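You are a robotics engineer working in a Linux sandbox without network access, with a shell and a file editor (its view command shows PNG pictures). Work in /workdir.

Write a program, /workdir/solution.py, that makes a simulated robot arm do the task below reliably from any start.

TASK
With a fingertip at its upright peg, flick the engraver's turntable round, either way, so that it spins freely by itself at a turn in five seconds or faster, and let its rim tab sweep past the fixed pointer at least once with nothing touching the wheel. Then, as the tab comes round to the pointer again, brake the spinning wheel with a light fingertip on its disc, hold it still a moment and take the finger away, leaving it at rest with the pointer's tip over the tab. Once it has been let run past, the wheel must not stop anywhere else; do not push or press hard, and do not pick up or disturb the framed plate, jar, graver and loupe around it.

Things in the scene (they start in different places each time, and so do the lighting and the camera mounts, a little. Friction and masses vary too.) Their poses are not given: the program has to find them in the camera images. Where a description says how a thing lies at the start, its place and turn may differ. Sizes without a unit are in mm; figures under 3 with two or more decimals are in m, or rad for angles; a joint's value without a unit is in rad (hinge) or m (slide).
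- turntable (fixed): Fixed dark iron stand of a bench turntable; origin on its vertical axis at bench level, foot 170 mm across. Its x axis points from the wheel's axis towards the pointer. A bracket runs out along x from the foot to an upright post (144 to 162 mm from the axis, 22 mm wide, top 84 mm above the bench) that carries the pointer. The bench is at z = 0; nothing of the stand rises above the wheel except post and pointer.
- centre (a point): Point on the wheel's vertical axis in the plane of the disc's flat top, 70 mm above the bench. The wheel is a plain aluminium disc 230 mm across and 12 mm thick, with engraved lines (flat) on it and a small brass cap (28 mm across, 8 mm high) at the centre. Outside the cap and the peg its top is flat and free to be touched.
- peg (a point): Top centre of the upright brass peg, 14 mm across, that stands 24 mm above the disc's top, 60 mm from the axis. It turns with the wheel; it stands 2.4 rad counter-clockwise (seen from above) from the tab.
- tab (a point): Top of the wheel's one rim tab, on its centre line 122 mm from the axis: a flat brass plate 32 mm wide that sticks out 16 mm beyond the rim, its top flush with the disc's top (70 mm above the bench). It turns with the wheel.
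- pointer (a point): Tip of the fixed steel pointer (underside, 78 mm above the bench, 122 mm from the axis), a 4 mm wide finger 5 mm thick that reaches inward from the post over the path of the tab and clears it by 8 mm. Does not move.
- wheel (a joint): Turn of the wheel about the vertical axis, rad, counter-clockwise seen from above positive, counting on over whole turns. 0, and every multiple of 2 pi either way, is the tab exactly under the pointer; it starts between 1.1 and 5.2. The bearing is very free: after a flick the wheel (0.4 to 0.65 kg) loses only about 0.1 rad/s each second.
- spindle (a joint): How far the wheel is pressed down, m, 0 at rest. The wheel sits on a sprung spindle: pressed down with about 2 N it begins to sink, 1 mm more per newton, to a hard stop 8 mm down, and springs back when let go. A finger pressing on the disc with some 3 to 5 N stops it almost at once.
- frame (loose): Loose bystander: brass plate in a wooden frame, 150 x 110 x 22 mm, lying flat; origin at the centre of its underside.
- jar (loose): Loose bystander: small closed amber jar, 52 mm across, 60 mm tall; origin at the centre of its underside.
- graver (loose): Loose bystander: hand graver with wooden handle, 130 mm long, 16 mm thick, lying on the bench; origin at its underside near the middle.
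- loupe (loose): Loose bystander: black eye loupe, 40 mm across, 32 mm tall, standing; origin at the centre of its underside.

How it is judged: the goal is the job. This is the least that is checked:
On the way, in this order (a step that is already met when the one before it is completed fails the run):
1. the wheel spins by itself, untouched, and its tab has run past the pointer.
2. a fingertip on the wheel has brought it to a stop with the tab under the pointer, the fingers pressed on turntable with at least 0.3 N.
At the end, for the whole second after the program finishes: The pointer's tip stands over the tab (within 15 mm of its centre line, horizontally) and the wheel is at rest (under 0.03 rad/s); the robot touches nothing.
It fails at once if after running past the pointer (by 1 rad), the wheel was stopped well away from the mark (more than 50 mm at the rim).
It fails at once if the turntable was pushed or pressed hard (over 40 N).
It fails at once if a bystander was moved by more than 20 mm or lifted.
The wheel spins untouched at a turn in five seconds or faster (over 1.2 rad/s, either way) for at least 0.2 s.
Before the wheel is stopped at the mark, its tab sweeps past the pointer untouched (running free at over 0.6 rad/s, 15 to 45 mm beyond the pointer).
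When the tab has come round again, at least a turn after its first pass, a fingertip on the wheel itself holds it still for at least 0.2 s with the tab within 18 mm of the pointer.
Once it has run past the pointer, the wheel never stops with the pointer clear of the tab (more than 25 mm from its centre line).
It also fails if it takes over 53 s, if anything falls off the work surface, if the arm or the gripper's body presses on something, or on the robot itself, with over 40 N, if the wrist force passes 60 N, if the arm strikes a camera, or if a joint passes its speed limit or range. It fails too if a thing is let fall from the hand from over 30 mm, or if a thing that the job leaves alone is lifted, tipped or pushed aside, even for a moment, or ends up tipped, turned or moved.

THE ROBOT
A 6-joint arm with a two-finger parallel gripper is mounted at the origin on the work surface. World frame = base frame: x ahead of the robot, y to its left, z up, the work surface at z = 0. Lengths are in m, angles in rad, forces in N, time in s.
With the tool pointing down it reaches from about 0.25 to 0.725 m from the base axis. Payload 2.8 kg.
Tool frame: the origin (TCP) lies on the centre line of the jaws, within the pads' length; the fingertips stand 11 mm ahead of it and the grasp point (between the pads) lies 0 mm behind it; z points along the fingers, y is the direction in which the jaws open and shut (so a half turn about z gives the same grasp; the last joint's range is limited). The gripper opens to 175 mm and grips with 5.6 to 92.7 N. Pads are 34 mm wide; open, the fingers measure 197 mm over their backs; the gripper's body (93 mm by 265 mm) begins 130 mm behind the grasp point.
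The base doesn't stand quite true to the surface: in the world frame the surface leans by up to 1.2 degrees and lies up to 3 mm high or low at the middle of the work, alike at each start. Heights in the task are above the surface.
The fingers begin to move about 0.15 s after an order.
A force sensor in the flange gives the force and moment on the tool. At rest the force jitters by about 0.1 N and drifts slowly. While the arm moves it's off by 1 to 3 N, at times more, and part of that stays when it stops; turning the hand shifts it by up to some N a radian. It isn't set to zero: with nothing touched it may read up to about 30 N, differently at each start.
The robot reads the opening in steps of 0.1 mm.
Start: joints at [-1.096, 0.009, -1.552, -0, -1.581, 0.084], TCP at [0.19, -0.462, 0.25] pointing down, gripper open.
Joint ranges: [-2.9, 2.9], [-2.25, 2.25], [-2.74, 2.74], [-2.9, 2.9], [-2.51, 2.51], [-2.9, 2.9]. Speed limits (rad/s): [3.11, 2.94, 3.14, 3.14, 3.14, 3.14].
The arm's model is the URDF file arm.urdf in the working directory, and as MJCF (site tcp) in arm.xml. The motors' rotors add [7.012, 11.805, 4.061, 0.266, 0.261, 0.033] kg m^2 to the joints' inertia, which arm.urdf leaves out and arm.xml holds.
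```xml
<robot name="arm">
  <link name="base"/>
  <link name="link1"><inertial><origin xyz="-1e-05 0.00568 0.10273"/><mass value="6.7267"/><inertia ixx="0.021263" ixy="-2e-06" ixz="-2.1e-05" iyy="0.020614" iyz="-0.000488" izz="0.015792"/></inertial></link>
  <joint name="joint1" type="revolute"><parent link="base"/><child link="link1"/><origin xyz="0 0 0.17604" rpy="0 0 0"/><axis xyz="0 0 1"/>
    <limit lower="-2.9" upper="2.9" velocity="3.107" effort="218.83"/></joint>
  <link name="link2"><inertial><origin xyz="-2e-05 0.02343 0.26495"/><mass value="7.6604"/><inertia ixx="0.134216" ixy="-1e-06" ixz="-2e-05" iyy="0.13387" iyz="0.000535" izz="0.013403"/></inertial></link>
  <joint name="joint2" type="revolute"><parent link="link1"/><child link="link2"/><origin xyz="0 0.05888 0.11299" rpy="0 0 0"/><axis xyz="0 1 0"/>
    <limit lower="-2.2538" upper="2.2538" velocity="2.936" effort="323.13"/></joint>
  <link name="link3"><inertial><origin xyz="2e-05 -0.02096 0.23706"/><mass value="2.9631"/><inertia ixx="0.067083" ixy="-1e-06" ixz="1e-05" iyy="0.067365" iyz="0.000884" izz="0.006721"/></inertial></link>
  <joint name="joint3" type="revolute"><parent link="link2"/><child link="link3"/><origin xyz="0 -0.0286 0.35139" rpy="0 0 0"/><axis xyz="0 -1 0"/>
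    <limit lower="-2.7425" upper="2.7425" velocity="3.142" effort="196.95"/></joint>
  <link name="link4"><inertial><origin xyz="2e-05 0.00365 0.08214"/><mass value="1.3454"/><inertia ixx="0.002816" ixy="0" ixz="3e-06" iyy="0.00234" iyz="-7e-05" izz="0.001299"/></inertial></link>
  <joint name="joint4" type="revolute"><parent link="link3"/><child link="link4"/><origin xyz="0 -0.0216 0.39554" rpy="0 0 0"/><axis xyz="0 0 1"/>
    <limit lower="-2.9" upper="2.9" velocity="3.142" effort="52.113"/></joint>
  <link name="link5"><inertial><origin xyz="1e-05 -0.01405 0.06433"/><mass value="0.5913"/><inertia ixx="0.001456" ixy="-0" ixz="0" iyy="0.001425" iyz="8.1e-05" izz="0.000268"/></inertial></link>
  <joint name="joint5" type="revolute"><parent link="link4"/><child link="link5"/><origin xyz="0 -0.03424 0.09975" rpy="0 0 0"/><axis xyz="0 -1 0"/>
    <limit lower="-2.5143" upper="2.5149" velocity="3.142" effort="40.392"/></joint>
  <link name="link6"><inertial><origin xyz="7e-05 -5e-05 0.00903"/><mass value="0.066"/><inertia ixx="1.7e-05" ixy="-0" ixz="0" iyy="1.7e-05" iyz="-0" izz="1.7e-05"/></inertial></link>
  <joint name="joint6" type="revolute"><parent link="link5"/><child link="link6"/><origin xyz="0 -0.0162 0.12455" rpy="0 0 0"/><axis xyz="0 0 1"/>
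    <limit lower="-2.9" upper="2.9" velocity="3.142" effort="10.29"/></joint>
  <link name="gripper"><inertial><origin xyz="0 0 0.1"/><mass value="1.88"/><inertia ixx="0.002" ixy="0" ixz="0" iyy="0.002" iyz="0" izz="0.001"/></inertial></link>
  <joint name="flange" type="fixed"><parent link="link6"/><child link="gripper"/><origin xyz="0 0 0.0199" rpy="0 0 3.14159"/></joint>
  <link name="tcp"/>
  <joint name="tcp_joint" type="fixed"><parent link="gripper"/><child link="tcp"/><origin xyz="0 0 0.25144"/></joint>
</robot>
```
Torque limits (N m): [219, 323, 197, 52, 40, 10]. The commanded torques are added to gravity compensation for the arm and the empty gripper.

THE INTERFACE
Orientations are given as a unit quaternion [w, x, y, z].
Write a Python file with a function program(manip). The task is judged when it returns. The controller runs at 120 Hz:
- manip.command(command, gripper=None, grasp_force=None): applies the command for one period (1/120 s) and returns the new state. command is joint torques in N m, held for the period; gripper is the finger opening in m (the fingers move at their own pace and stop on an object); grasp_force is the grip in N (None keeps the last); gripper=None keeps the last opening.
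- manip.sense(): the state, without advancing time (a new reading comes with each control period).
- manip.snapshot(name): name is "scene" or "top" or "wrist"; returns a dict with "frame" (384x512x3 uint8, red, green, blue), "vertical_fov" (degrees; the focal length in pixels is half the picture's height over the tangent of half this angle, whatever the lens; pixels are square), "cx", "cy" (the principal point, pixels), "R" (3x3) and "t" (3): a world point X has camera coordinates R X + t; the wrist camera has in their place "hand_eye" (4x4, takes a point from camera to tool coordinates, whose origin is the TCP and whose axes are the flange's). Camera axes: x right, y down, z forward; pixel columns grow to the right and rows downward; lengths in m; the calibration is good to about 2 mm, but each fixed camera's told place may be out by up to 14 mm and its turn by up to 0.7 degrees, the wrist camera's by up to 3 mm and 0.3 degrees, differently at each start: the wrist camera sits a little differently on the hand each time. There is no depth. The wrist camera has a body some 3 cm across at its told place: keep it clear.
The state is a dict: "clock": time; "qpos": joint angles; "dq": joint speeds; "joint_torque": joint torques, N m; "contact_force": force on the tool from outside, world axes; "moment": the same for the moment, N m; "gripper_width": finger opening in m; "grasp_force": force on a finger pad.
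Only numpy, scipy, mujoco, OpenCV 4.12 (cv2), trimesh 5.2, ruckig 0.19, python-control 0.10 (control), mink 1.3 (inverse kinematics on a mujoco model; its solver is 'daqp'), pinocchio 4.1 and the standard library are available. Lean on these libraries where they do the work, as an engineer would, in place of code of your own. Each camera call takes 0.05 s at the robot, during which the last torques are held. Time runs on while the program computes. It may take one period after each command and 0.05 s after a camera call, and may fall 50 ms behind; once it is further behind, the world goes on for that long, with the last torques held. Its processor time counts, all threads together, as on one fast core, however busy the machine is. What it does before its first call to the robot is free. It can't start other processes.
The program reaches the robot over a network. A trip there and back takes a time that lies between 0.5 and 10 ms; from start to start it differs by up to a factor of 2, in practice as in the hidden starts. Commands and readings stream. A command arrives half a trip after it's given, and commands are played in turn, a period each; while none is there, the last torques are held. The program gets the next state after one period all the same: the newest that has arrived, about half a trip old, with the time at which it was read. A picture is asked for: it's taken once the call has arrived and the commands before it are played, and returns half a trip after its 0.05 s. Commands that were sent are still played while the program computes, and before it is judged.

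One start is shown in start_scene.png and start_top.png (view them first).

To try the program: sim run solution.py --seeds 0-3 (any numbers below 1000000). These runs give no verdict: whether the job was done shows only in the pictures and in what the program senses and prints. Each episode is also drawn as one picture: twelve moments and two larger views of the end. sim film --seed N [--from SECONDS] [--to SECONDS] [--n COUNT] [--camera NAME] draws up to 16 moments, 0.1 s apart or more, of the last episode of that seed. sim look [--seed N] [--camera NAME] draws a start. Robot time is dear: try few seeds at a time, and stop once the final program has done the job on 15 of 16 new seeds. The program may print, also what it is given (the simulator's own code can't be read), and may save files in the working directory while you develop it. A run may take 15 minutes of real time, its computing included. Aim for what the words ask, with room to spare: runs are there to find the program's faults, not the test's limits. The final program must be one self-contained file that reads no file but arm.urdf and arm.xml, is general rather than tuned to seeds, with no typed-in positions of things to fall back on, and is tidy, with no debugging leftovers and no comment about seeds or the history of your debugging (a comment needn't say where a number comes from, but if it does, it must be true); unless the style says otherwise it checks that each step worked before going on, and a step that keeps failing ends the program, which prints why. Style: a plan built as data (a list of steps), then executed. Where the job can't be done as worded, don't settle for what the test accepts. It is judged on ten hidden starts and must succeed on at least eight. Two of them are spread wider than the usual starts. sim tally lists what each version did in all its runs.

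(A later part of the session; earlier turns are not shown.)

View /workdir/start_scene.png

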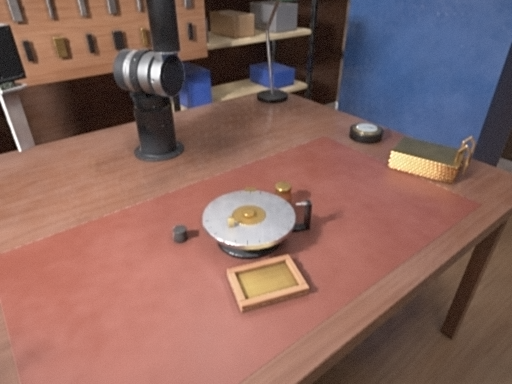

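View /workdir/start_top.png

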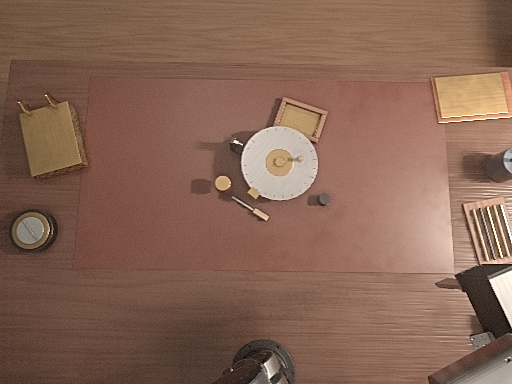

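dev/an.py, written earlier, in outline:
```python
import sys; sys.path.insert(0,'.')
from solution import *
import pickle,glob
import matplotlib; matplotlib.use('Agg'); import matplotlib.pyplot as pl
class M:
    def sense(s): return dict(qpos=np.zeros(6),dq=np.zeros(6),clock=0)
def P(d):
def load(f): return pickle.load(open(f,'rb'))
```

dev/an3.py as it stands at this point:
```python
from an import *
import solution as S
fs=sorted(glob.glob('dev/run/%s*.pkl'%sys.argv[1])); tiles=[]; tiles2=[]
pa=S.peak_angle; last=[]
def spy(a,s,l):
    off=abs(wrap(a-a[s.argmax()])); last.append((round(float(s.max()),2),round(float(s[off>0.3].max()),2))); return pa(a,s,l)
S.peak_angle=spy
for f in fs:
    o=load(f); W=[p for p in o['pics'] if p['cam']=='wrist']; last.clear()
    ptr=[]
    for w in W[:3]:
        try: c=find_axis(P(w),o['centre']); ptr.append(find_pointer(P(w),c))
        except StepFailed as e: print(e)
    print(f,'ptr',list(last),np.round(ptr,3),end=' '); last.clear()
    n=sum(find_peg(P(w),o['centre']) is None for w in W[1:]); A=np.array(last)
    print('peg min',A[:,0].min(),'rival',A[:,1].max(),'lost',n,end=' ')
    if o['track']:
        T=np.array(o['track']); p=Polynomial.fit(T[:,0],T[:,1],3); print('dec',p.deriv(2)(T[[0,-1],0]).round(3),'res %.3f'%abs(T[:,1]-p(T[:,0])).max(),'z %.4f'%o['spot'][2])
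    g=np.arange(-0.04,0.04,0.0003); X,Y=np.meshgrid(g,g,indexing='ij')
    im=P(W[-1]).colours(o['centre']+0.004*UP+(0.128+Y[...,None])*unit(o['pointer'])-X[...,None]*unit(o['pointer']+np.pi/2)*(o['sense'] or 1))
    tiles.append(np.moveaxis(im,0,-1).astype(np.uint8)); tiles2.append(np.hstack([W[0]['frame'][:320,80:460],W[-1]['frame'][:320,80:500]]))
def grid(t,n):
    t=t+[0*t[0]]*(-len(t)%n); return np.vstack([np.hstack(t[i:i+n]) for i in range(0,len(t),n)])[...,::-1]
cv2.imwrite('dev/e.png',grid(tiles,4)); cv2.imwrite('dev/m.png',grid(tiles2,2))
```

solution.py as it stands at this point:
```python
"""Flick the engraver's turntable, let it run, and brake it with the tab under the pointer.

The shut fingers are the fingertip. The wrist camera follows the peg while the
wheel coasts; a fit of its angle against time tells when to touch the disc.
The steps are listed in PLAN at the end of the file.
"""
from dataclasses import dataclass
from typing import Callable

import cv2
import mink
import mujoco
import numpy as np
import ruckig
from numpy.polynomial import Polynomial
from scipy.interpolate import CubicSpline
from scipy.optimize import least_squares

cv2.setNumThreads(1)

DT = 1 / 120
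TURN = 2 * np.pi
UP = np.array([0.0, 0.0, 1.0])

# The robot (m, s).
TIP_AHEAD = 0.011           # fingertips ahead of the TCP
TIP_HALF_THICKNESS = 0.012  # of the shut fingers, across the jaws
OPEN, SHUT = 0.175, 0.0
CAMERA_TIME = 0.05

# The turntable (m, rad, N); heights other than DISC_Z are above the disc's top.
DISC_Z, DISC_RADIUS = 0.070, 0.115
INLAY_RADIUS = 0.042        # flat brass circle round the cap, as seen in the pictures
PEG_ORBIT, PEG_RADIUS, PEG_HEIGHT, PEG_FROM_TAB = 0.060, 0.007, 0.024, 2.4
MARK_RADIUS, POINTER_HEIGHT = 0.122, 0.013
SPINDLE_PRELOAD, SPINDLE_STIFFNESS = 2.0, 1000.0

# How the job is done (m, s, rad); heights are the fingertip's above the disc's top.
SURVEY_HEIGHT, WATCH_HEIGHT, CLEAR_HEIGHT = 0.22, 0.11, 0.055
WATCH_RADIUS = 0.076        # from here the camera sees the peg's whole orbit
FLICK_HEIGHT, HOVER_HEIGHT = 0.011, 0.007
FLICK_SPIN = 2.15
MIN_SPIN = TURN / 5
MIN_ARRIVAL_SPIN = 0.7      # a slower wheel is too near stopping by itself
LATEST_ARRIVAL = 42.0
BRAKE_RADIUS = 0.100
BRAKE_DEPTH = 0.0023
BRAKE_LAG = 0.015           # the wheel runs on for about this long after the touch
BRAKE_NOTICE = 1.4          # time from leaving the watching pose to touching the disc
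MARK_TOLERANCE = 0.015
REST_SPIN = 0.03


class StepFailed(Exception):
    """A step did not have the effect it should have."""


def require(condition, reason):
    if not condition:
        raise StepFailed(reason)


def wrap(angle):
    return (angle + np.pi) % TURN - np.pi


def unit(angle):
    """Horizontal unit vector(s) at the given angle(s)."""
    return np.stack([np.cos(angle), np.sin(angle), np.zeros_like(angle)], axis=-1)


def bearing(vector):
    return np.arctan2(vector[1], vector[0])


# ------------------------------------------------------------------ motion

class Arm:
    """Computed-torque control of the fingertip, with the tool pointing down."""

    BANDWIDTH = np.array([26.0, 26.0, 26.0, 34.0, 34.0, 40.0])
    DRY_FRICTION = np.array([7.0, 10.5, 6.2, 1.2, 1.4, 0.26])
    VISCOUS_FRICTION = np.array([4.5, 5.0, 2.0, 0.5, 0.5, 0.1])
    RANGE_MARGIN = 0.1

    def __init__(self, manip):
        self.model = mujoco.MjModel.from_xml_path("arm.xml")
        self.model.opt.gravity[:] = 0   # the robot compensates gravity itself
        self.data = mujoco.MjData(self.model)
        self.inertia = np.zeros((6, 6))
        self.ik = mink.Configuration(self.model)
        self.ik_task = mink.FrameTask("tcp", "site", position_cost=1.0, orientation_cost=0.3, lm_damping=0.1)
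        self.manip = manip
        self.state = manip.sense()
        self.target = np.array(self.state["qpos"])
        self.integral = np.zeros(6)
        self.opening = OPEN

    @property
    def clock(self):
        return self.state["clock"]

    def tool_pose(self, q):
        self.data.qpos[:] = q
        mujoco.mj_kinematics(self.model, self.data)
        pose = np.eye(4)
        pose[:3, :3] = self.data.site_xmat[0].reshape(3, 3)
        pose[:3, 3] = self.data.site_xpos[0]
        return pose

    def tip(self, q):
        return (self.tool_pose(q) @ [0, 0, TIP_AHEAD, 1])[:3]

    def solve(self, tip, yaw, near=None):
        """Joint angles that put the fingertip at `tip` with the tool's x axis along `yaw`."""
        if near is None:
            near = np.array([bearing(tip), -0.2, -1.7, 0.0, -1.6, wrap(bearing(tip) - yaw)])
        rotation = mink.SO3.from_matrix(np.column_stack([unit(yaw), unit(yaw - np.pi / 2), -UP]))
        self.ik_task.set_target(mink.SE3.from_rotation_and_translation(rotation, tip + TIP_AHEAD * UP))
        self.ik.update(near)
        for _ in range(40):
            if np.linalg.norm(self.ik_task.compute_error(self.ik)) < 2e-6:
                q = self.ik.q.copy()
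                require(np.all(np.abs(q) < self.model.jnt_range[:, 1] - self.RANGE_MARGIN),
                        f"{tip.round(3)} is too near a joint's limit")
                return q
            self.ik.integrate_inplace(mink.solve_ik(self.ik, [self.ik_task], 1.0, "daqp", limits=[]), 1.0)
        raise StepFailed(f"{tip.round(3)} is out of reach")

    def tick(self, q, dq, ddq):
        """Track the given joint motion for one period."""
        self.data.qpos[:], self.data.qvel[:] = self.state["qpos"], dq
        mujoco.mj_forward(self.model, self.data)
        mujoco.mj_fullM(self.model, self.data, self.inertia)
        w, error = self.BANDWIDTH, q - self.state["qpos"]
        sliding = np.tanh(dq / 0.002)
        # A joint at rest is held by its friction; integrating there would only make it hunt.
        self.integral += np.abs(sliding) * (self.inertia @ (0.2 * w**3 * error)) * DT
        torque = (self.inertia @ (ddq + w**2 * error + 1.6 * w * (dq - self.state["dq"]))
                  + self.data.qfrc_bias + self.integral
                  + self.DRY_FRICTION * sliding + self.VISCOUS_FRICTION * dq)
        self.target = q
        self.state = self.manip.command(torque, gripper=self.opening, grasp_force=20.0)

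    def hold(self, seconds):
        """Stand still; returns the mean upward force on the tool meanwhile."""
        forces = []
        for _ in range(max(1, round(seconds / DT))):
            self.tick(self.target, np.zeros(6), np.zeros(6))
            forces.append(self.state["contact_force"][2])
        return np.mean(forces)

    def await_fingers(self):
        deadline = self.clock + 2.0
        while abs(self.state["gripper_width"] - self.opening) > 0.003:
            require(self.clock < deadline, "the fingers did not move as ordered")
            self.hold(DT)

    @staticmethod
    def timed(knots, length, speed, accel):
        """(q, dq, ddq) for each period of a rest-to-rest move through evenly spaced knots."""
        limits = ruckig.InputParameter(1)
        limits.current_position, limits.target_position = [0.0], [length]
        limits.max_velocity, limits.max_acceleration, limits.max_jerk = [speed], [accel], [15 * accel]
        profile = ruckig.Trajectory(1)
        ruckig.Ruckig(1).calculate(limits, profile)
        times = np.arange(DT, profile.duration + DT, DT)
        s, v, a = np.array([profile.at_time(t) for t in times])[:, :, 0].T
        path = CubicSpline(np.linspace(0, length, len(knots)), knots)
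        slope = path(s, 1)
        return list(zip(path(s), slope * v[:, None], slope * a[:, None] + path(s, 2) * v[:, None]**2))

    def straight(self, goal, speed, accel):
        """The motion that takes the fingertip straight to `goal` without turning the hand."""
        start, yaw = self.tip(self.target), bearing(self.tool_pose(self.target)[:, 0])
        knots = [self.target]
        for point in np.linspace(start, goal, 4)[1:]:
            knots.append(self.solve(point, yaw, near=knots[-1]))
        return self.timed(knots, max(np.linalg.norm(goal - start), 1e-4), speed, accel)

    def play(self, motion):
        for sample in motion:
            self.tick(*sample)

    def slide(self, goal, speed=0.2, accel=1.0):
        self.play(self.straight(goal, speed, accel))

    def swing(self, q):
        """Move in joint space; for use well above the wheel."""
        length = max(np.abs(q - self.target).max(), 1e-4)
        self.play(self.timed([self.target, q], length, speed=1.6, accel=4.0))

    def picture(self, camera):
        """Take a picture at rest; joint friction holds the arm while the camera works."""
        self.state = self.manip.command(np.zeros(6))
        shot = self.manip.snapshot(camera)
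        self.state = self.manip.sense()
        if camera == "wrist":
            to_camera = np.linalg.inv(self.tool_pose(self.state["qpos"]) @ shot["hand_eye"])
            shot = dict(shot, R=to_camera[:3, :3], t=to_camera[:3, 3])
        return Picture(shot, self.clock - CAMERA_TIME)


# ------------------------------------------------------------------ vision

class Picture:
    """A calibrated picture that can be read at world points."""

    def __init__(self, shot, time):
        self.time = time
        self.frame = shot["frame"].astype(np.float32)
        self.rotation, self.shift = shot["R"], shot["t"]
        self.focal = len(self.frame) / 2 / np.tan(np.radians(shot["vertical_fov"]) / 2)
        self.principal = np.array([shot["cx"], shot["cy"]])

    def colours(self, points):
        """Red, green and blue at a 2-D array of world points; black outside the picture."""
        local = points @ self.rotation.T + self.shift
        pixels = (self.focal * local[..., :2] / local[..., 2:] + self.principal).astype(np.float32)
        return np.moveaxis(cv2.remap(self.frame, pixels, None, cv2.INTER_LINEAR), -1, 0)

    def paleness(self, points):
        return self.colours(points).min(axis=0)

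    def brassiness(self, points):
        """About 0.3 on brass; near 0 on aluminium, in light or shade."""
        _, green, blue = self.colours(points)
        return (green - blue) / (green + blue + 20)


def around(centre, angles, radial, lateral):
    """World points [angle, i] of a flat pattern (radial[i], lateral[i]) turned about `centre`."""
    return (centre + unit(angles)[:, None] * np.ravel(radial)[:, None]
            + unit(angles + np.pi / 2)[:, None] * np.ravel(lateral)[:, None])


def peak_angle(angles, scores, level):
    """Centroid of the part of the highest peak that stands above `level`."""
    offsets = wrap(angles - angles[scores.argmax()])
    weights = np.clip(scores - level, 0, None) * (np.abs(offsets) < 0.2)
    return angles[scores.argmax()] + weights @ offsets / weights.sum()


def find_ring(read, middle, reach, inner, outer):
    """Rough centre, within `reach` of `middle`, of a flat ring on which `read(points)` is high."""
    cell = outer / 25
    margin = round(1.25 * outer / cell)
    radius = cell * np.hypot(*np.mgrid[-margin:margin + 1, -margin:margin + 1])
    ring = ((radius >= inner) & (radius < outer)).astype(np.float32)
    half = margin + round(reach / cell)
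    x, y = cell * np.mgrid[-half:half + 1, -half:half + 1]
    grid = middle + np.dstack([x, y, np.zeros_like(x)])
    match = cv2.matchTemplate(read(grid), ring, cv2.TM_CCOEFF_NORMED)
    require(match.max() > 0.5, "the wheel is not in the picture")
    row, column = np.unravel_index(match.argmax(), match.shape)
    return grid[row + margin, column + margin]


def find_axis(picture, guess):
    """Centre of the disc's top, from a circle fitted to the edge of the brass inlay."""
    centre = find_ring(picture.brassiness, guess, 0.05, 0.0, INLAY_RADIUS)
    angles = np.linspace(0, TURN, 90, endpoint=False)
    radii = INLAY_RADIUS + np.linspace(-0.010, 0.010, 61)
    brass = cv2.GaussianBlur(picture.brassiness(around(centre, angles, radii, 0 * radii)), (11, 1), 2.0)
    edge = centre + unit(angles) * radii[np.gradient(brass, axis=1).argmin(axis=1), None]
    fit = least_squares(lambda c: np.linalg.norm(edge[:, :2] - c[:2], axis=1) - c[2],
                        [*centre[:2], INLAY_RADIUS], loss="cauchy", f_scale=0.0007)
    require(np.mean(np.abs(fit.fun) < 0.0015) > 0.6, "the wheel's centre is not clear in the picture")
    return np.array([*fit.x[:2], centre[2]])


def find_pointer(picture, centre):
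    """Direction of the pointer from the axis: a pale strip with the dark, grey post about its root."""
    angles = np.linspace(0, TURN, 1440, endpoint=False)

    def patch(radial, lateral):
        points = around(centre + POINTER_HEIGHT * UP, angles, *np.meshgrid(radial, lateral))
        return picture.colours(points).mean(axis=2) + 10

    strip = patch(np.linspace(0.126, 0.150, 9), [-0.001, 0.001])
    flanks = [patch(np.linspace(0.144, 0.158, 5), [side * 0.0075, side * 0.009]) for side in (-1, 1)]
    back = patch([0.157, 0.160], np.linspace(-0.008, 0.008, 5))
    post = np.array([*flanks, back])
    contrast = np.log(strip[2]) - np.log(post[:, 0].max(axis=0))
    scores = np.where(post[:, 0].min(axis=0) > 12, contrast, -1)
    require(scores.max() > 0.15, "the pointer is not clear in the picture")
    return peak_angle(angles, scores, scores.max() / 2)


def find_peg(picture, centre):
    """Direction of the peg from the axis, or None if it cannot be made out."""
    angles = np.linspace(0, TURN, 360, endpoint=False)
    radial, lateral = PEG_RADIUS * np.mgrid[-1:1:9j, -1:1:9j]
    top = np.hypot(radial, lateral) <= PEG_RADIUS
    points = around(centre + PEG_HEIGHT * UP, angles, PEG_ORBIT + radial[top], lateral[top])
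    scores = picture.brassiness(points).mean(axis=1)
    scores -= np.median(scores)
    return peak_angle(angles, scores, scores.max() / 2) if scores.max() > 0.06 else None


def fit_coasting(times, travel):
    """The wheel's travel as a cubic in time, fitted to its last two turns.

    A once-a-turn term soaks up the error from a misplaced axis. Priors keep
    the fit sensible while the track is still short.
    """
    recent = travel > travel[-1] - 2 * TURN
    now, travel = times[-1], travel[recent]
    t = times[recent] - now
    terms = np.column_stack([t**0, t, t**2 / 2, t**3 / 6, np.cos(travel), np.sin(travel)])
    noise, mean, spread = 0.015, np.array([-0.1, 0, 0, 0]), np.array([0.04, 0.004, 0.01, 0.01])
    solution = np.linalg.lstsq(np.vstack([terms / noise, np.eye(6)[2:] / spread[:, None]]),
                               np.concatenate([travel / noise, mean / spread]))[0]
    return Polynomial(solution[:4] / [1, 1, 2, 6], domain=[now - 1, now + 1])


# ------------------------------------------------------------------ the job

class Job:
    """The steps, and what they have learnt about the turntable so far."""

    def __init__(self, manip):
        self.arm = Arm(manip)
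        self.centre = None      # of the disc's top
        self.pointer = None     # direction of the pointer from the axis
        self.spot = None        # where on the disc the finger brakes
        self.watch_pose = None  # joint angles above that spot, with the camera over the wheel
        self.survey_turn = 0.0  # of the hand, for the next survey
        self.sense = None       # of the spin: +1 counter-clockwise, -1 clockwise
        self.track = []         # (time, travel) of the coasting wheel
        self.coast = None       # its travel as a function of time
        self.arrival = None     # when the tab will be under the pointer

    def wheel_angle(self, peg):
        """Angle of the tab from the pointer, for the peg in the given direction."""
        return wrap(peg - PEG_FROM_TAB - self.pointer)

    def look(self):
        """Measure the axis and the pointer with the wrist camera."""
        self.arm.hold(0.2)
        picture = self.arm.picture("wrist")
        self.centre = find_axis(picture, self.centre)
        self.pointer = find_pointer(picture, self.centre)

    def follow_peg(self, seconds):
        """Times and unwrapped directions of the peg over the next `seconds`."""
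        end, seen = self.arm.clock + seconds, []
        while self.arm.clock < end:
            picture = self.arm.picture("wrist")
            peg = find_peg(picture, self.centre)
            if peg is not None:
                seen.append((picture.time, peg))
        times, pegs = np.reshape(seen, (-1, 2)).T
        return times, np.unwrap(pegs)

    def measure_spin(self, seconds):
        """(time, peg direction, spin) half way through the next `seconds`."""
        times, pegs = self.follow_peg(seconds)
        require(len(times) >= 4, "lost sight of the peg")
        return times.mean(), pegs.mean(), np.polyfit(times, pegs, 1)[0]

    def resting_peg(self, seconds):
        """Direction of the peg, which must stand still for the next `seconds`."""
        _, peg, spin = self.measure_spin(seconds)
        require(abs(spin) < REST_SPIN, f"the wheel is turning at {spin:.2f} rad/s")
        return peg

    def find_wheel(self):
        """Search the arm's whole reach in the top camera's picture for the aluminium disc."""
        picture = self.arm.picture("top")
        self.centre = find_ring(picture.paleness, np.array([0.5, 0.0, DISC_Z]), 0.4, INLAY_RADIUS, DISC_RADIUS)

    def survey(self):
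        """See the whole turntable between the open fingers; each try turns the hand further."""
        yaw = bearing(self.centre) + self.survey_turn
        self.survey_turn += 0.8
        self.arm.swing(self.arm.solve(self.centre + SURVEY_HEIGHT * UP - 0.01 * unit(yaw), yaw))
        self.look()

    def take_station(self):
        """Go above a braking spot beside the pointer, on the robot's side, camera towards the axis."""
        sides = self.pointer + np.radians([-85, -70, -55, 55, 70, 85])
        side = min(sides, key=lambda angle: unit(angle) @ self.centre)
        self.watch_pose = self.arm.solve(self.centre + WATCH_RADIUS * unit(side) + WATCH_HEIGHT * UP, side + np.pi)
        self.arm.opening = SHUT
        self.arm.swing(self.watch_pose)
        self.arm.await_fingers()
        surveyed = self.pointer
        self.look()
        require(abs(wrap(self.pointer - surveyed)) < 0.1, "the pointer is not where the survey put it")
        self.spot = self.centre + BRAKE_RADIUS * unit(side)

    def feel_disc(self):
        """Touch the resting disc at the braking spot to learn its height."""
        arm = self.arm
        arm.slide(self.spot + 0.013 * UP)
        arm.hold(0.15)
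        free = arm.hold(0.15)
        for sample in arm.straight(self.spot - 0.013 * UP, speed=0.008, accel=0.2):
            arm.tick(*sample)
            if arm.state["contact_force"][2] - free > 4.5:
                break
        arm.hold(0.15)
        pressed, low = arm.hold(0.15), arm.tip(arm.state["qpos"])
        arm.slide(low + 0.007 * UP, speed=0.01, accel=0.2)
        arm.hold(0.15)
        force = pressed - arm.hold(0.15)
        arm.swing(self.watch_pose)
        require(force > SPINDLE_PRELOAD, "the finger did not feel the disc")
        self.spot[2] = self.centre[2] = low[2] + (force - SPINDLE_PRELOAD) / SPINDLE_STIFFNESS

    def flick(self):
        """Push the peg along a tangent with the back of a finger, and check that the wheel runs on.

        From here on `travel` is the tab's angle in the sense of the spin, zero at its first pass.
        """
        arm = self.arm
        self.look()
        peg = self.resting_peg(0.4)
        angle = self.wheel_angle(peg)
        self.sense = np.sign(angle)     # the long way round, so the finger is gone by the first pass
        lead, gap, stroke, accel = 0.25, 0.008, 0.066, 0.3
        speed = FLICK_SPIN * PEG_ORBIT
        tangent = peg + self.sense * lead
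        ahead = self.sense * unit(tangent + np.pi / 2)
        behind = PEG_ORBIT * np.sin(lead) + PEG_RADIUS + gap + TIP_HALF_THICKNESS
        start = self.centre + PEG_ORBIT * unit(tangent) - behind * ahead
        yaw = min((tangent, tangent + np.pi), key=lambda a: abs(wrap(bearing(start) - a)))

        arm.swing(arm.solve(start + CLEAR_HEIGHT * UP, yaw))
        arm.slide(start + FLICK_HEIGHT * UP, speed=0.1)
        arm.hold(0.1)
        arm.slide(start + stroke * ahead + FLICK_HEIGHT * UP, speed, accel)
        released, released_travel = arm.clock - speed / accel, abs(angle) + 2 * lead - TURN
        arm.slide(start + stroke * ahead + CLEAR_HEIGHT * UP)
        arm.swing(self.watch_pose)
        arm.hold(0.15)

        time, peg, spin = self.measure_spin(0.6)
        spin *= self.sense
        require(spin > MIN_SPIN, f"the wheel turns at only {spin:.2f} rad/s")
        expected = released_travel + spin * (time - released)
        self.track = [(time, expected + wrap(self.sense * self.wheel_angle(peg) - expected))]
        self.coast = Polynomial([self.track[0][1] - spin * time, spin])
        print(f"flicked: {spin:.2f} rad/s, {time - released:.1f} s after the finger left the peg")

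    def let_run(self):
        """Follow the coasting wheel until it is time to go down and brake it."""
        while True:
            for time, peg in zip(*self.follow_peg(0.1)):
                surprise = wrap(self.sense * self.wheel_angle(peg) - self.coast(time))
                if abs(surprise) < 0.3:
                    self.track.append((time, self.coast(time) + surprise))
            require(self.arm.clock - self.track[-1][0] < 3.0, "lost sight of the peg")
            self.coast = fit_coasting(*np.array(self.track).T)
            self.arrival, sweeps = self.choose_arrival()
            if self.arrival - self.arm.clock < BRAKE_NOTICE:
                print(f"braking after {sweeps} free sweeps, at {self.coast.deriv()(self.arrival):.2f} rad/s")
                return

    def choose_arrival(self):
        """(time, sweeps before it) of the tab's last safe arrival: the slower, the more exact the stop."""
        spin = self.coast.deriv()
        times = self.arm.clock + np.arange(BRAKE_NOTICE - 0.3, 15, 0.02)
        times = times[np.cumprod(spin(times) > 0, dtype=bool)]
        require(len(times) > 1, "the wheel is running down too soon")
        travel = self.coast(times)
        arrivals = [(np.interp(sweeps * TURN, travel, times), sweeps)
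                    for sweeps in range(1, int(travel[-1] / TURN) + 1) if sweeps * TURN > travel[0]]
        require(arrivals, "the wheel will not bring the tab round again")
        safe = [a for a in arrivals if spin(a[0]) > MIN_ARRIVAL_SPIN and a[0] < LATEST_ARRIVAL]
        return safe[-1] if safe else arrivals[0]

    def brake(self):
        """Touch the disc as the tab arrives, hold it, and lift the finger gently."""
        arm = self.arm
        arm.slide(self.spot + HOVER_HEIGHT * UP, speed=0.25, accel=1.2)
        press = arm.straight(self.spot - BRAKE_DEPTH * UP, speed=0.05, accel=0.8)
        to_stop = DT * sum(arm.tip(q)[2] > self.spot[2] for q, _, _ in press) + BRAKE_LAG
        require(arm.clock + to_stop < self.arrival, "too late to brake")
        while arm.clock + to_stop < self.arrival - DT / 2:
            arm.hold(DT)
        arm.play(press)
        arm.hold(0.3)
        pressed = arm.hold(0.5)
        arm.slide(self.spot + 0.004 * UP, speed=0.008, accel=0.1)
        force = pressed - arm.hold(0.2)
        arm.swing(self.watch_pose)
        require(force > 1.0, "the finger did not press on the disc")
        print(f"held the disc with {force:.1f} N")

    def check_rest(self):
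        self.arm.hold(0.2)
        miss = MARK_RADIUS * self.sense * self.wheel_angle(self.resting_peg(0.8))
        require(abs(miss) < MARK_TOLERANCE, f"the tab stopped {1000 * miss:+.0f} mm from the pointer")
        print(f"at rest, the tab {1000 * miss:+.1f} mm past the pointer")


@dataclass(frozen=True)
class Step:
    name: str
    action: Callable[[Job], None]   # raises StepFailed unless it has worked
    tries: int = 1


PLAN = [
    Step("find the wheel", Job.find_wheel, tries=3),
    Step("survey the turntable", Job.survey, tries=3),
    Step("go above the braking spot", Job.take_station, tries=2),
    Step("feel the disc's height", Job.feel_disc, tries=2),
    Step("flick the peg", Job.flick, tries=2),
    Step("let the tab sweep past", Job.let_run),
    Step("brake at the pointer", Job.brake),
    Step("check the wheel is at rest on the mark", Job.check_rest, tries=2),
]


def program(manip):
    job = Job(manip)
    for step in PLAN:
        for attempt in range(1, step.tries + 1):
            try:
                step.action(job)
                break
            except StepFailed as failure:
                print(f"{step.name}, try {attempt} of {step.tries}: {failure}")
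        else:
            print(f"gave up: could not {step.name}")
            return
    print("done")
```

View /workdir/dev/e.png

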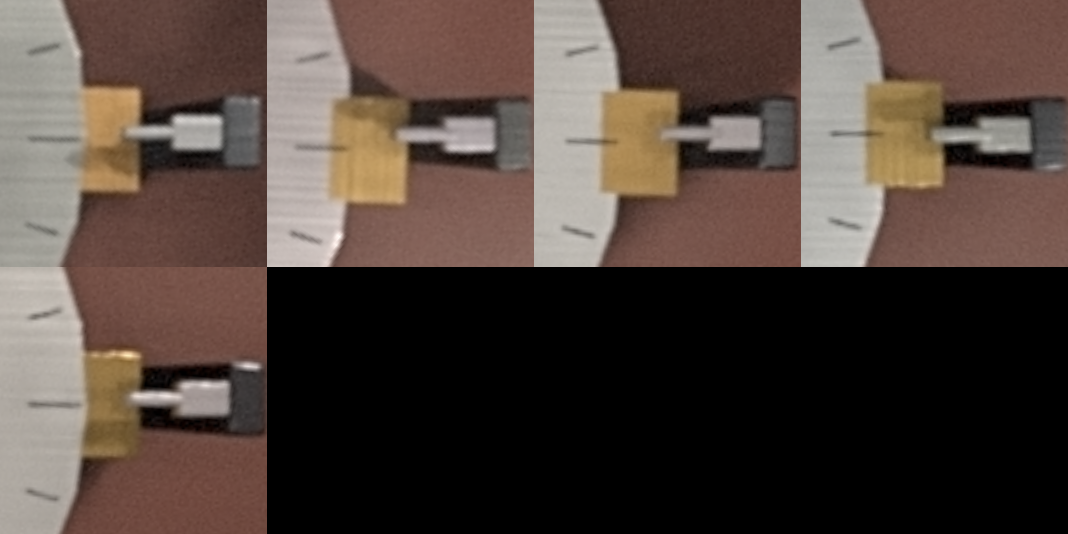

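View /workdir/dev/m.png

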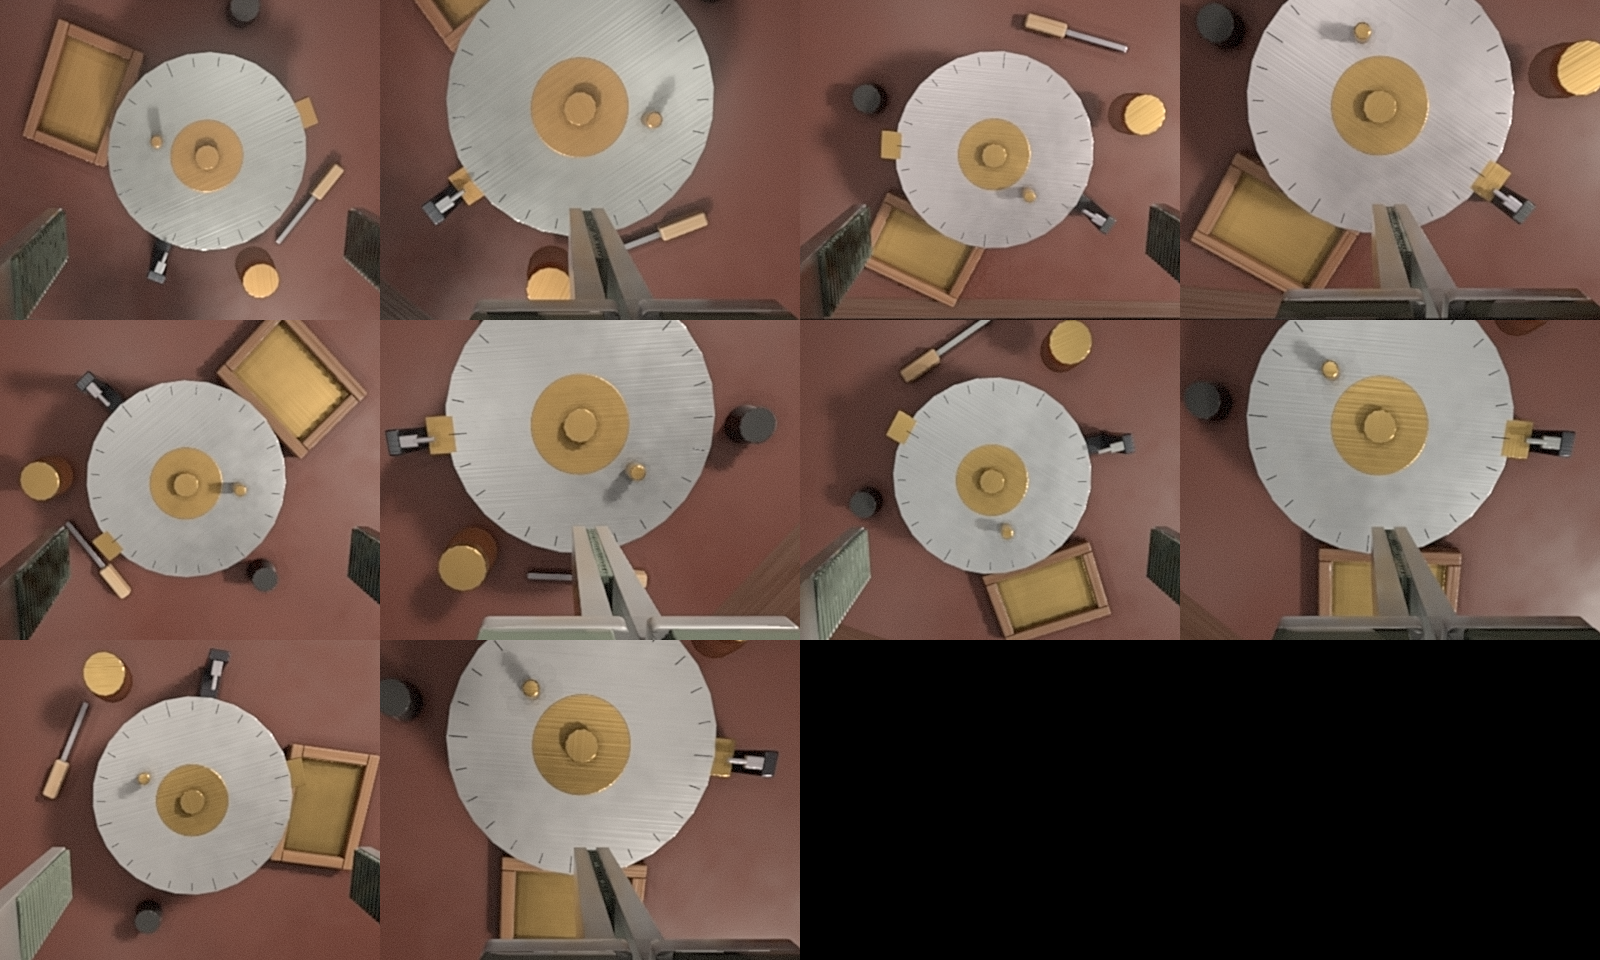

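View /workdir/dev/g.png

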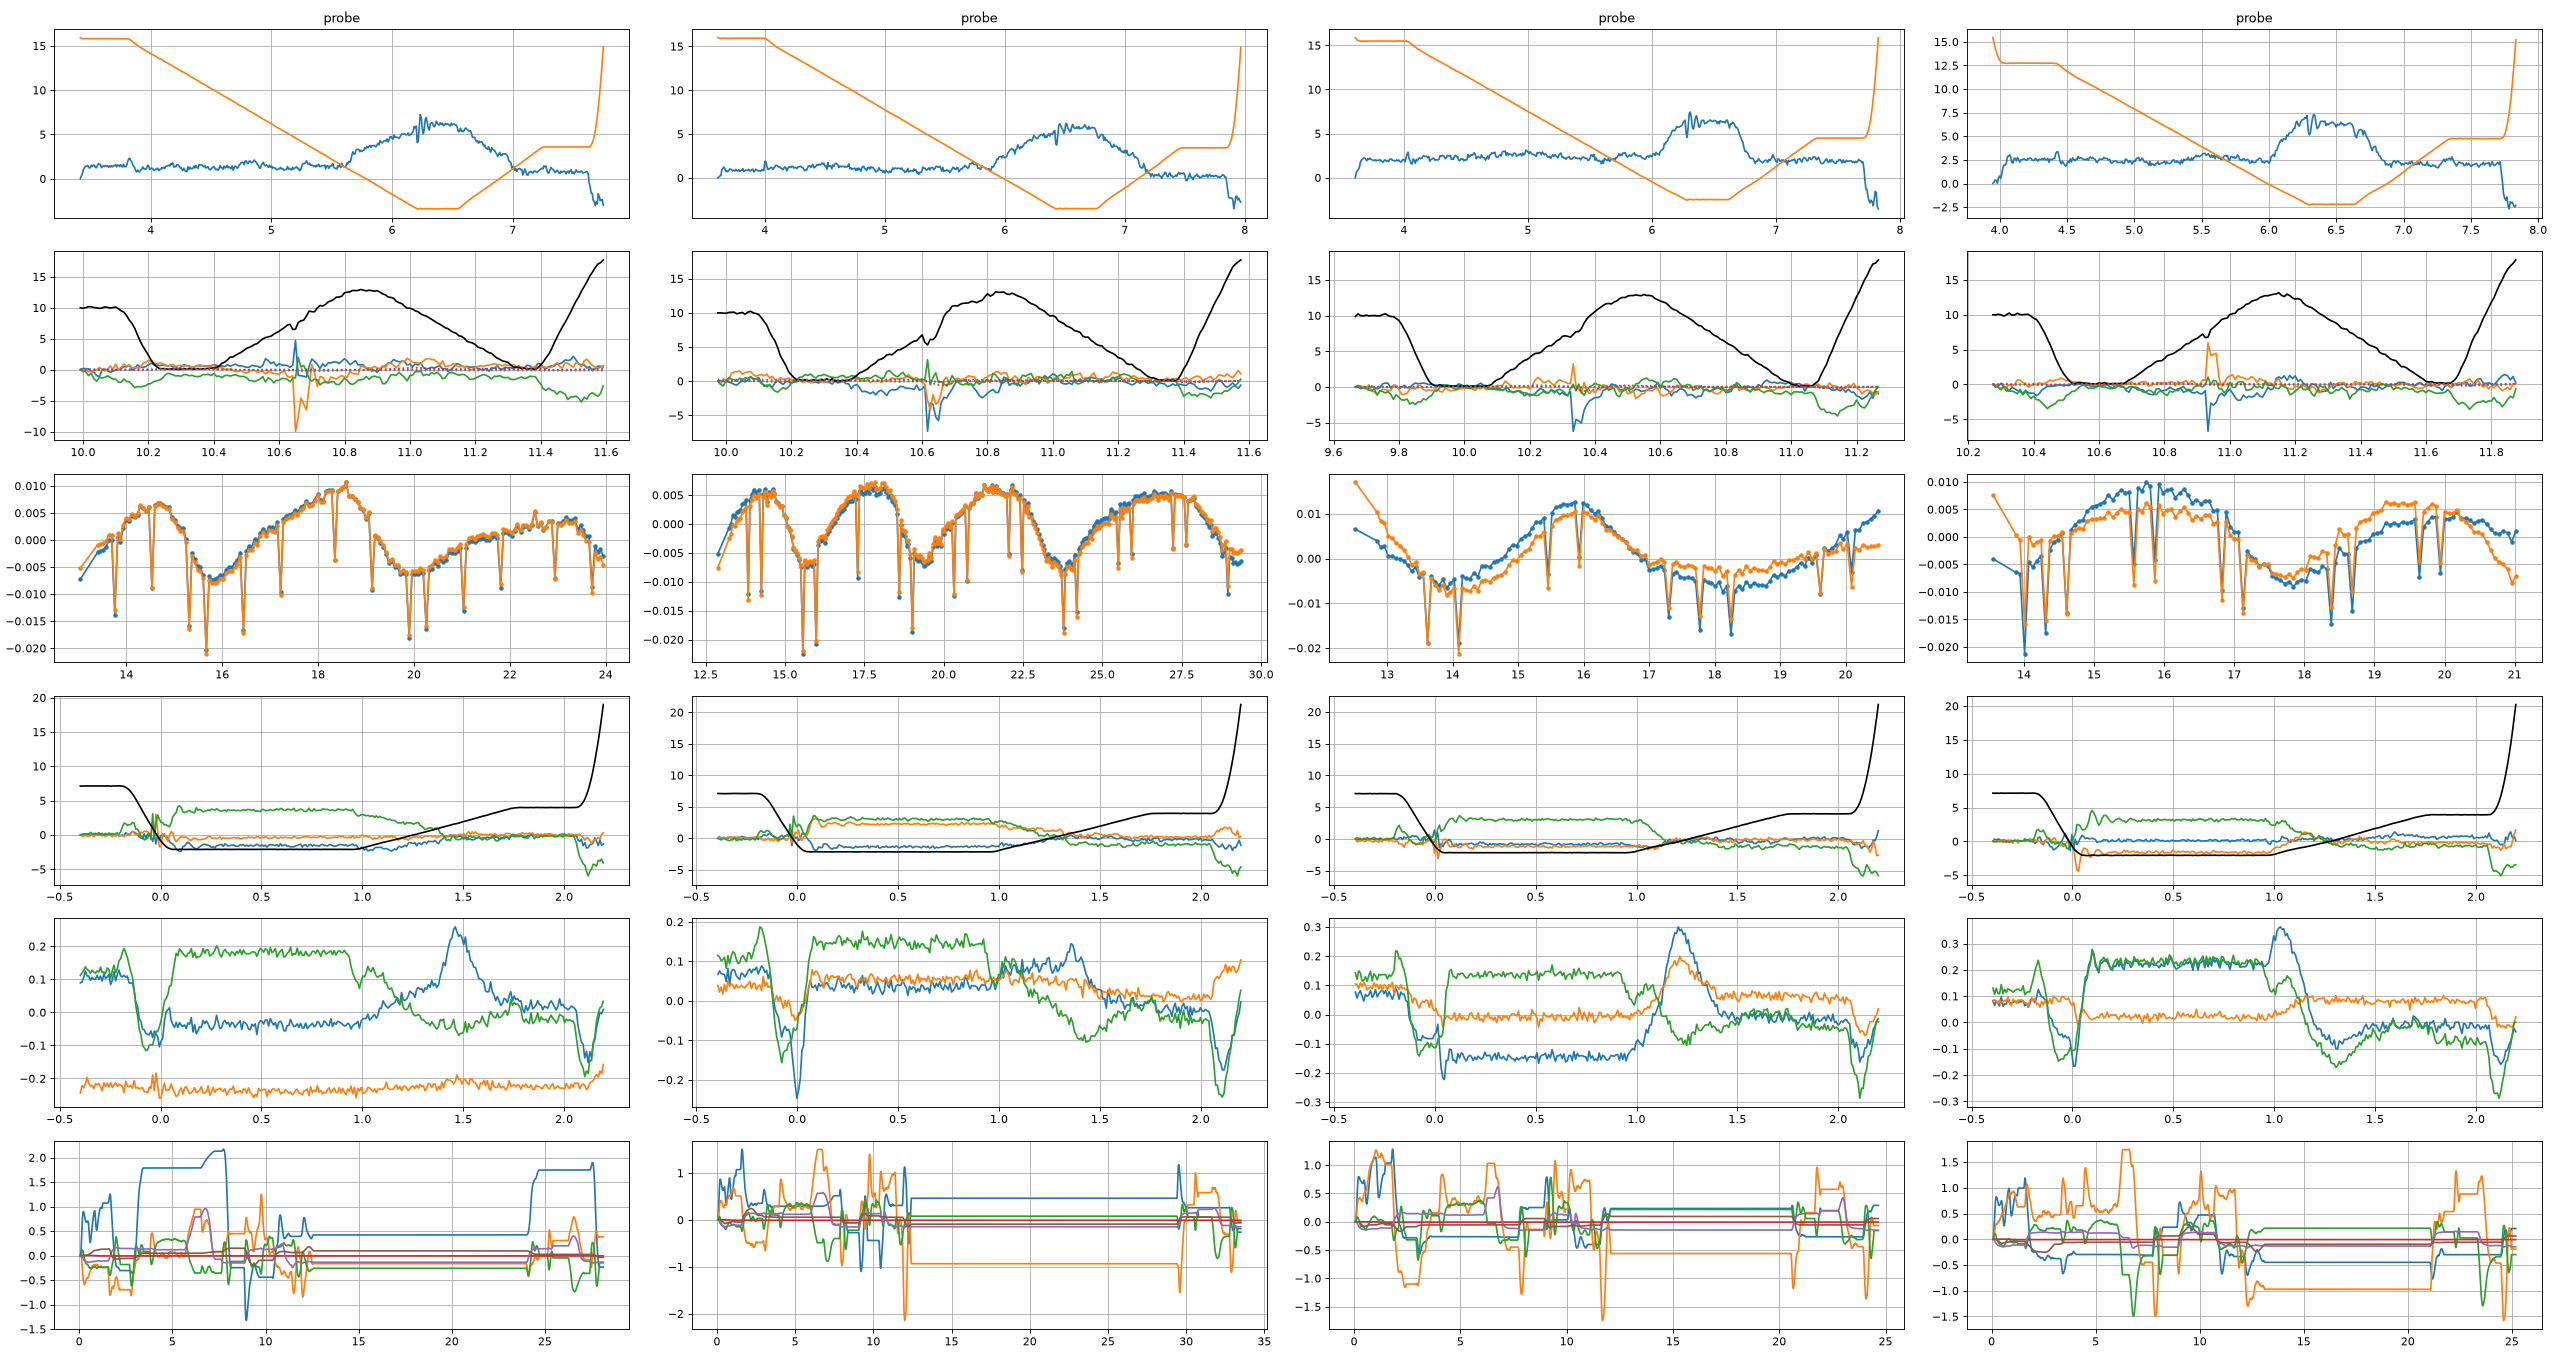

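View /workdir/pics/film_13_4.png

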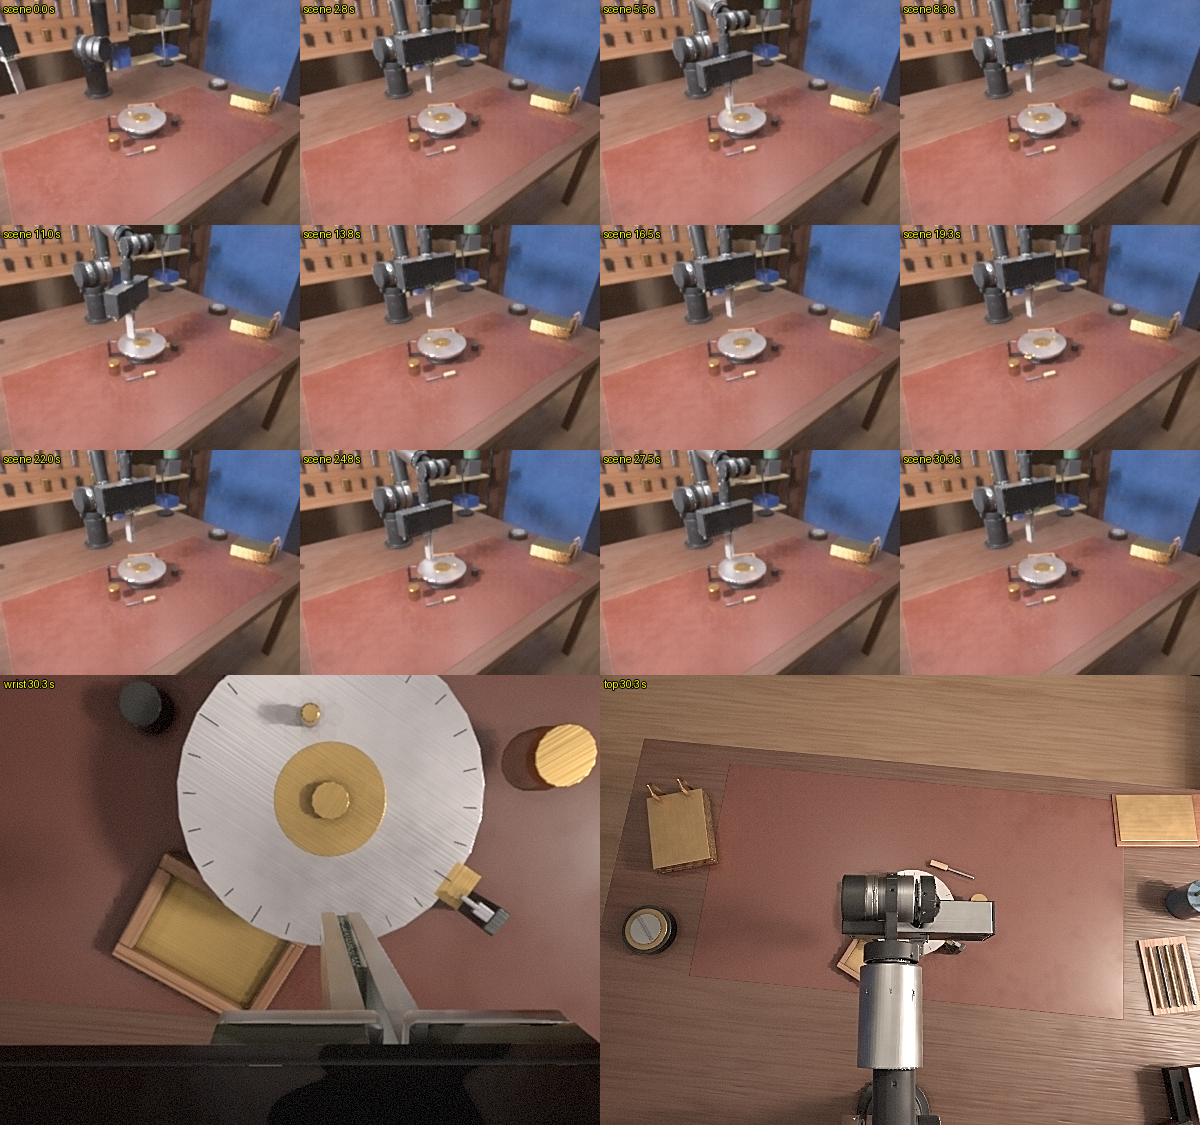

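```bash
cd /workdir; python - <<'E'
s=open('solution.py').read()
def rep(a,b):
    global s
    assert s.count(a)==1,a
    s=s.replace(a,b)
rep("BRAKE_LAG = 0.015            # the wheel runs on for about this long after the touch\n","")
rep(" + BRAKE_LAG","")
s=s.replace("to_stop","to_touch")
rep('''        _, green, blue = self.colours(points)
        return (green - blue) / (green + blue + 20)''','''        red, green, blue = self.colours(points)
        yellow = (red + green) / 2
        return (yellow - blue) / (yellow + blue + 20)''')
rep("scores.max() > 0.06","scores.max() > 0.05")
a=s.index("def fit_coasting"); b=s.index("# ------------------------------------------------------------------ the job")
s=s[:a]+'''def fit_coasting(times, travel):
    """The wheel's travel against time, slowing steadily, fitted to its last two turns.

    A once-a-turn term soaks up the error from a misplaced axis. Priors on it
    and on the slowing keep the fit sensible while the track is still short.
    """
    recent = travel > travel[-1] - 2 * TURN
    now, travel = times[-1], travel[recent]
    t = times[recent] - now
    terms = np.column_stack([np.ones_like(t), t, t**2, np.cos(travel), np.sin(travel)])
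    noise, prior, spread = 0.015, np.array([-USUAL_SLOWING / 2, 0, 0]), np.array([0.02, 0.01, 0.01])
    solution = np.linalg.lstsq(np.vstack([terms / noise, np.eye(5)[2:] / spread[:, None]]),
                               np.concatenate([travel / noise, prior / spread]), rcond=None)[0]
    return Polynomial(solution[:3], domain=[now - 1, now + 1])


'''+s[b:]
rep("SPINDLE_PRELOAD, SPINDLE_STIFFNESS = 2.0, 1000.0\n","SPINDLE_PRELOAD, SPINDLE_STIFFNESS = 2.0, 1000.0\nUSUAL_SLOWING = 0.1         # rad/s lost each second\n")
rep("np.arange(BRAKE_NOTICE - 0.3, 15, 0.02)\n        times = times[np.cumprod(spin(times) > 0, dtype=bool)]","np.arange(BRAKE_NOTICE - 0.35, 15, 0.02)\n        times = times[spin(times) > 0]")
open('solution.py','w').write(s)
E
cat > dev/t1.py <<'E'
from an import *
angles = np.linspace(0, TURN, 1440, endpoint=False)
for f in sorted(glob.glob('dev/run/*.pkl')):
  o=load(f); W=[p for p in o['pics'] if p['cam']=='wrist']
  for w in W[:2]:
    p=P(w); c=find_axis(p,o['centre'])
    def patch(radial, lateral): return p.colours(around(c + POINTER_HEIGHT * UP, angles, *np.meshgrid(radial, lateral))).mean(axis=2) + 10
    out=[]
    strip = patch(np.linspace(0.126, 0.150, 9), [-0.001, 0.001])
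    for r0,r1,back in((.144,.158,1),(.144,.158,0),(.141,.152,0),(.135,.152,0)):
        post=[patch(np.linspace(r0,r1, 5), [side * 0.0075, side * 0.009]) for side in (-1, 1)]
        if back: post.append(patch([0.157, 0.160], np.linspace(-0.008, 0.008, 5)))
        post=np.array(post); s=np.log(strip[2]) - np.log(post[:, 0].max(axis=0)); s=np.where(post[:,0].min(0)>12,s,-1)
        off=abs(wrap(angles-o['pointer']))
        out.append('%.2f/%5.2f %6.3f'%(s[off<.1].max(),s[off>.3].max(),wrap(peak_angle(angles,s,s.max()/2)-o['pointer'])))
    print(f[8:],' | '.join(out), 'dark',post[:,0,off.argmin()].round())
E
python dev/t1.py; python dev/an3.py '[abc]'
```

```text
a_478_132.pkl 0.55/-0.35  0.005 | 0.55/-0.33  0.005 | 0.46/-0.32  0.005 | 0.35/-0.32  0.005 dark [97. 49.]
a_478_132.pkl 0.60/-0.04  0.000 | 1.06/-0.04 -0.003 | 1.41/-0.03 -0.005 | 1.24/-0.01 -0.007 dark [37. 65.]
a_616_-36.pkl 0.73/-0.24  0.009 | 0.89/-0.21  0.008 | 1.26/-0.16  0.013 | 1.04/-0.30  0.016 dark [96. 48.]
a_616_-36.pkl 0.77/-0.00  0.002 | 1.01/ 0.14 -0.000 | 1.20/ 0.12 -0.000 | 0.88/ 0.13  0.000 dark [35. 57.]
b_574_81.pkl 0.38/-0.17 -0.000 | 0.77/-0.15 -0.001 | 1.13/-0.14 -0.001 | 0.97/-0.20 -0.001 dark [42. 72.]
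b_574_81.pkl 0.42/-0.18  0.000 | 0.86/-0.16 -0.003 | 1.23/-0.18 -0.005 | 1.11/-0.16 -0.005 dark [45. 65.]
c_510_3.pkl 0.41/-0.36  0.004 | 0.71/-0.22  0.005 | 0.90/-0.19  0.007 | 0.68/-0.22  0.008 dark [100.  56.]
c_510_3.pkl 0.43/-0.10  0.001 | 0.80/-0.10 -0.003 | 1.10/-0.11 -0.002 | 1.07/-0.11 -0.003 dark [50. 64.]
c_546_-1.pkl 0.46/-0.22 -0.003 | 0.66/-0.22 -0.002 | 0.82/-0.25 -0.003 | 0.86/-0.25 -0.004 dark [43. 75.]
c_546_-1.pkl 0.50/-0.09 -0.000 | 0.89/-0.09  0.001 | 1.23/-0.10  0.001 | 1.20/-0.06  0.000 dark [44. 47.]
c_571_218.pkl 0.49/-0.24  0.001 | 0.62/-0.22  0.003 | 0.65/-0.27  0.004 | 0.51/-0.28  0.003 dark [101.  38.]
c_571_218.pkl 0.55/-0.14 -0.001 | 1.03/-0.14  0.000 | 1.50/-0.15 -0.001 | 1.41/-0.15 -0.001 dark [32. 38.]
c_573_20.pkl 0.73/-0.27  0.001 | 0.77/-0.27  0.001 | 0.75/-0.24  0.001 | 0.67/-0.26  0.001 dark [91. 45.]
c_573_20.pkl 0.88/-0.15 -0.002 | 1.20/-0.15 -0.001 | 1.62/-0.17 -0.004 | 1.50/-0.19 -0.004 dark [31. 50.]
dev/run/a_478_132.pkl ptr [(0.55, -0.35), (0.6, -0.04), (0.62, -0.06)] [5.867 5.862 5.861] peg min 0.09 rival 0.01 lost 5 dec [-0.085 -0.177] res 0.024 z 0.0684
dev/run/a_616_-36.pkl ptr [(0.73, -0.24), (0.77, -0.0), (0.76, 0.0)] [3.754 3.747 3.745] peg min 0.09 rival 0.01 lost 35 dec [-0.058 -0.131] res 0.032 z 0.0697
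dev/run/b_574_81.pkl ptr [(0.38, -0.17), (0.42, -0.18), (0.41, -0.18)] [2.924 2.925 2.925] peg min 0.09 rival 0.0 lost 0 dec [-0.056 -0.139] res 0.019 z 0.0690
dev/run/c_510_3.pkl ptr [(0.41, -0.36), (0.43, -0.1), (0.43, -0.1)] [4.184 4.182 4.18 ] peg min 0.14 rival 0.0 lost 0 dec [-0.073 -0.072] res 0.021 z 0.0673
dev/run/c_546_-1.pkl ptr [(0.46, -0.22), (0.5, -0.09), (0.49, -0.1)] [0.747 0.749 0.75 ] peg min 0.15 rival 0.0 lost 0 dec [-0.072 -0.073] res 0.022 z 0.0672
dev/run/c_571_218.pkl ptr [(0.49, -0.24), (0.55, -0.14), (0.55, -0.15)] [5.359 5.356 5.358] peg min 0.16 rival 0.0 lost 0 dec [-0.114 -0.098] res 0.021 z 0.0676
dev/run/c_573_20.pkl ptr [(0.73, -0.27), (0.88, -0.15), (0.87, -0.16)] [6.152 6.15  6.151] peg min 0.15 rival 0.0 lost 0 dec [-0.117 -0.097] res 0.016 z 0.0704
Traceback (most recent call last):
  File "<stdin>", line 6, in <module>
  File "<stdin>", line 4, in rep
AssertionError: BRAKE_LAG = 0.015            # the wheel runs on for about this long after the touch
```

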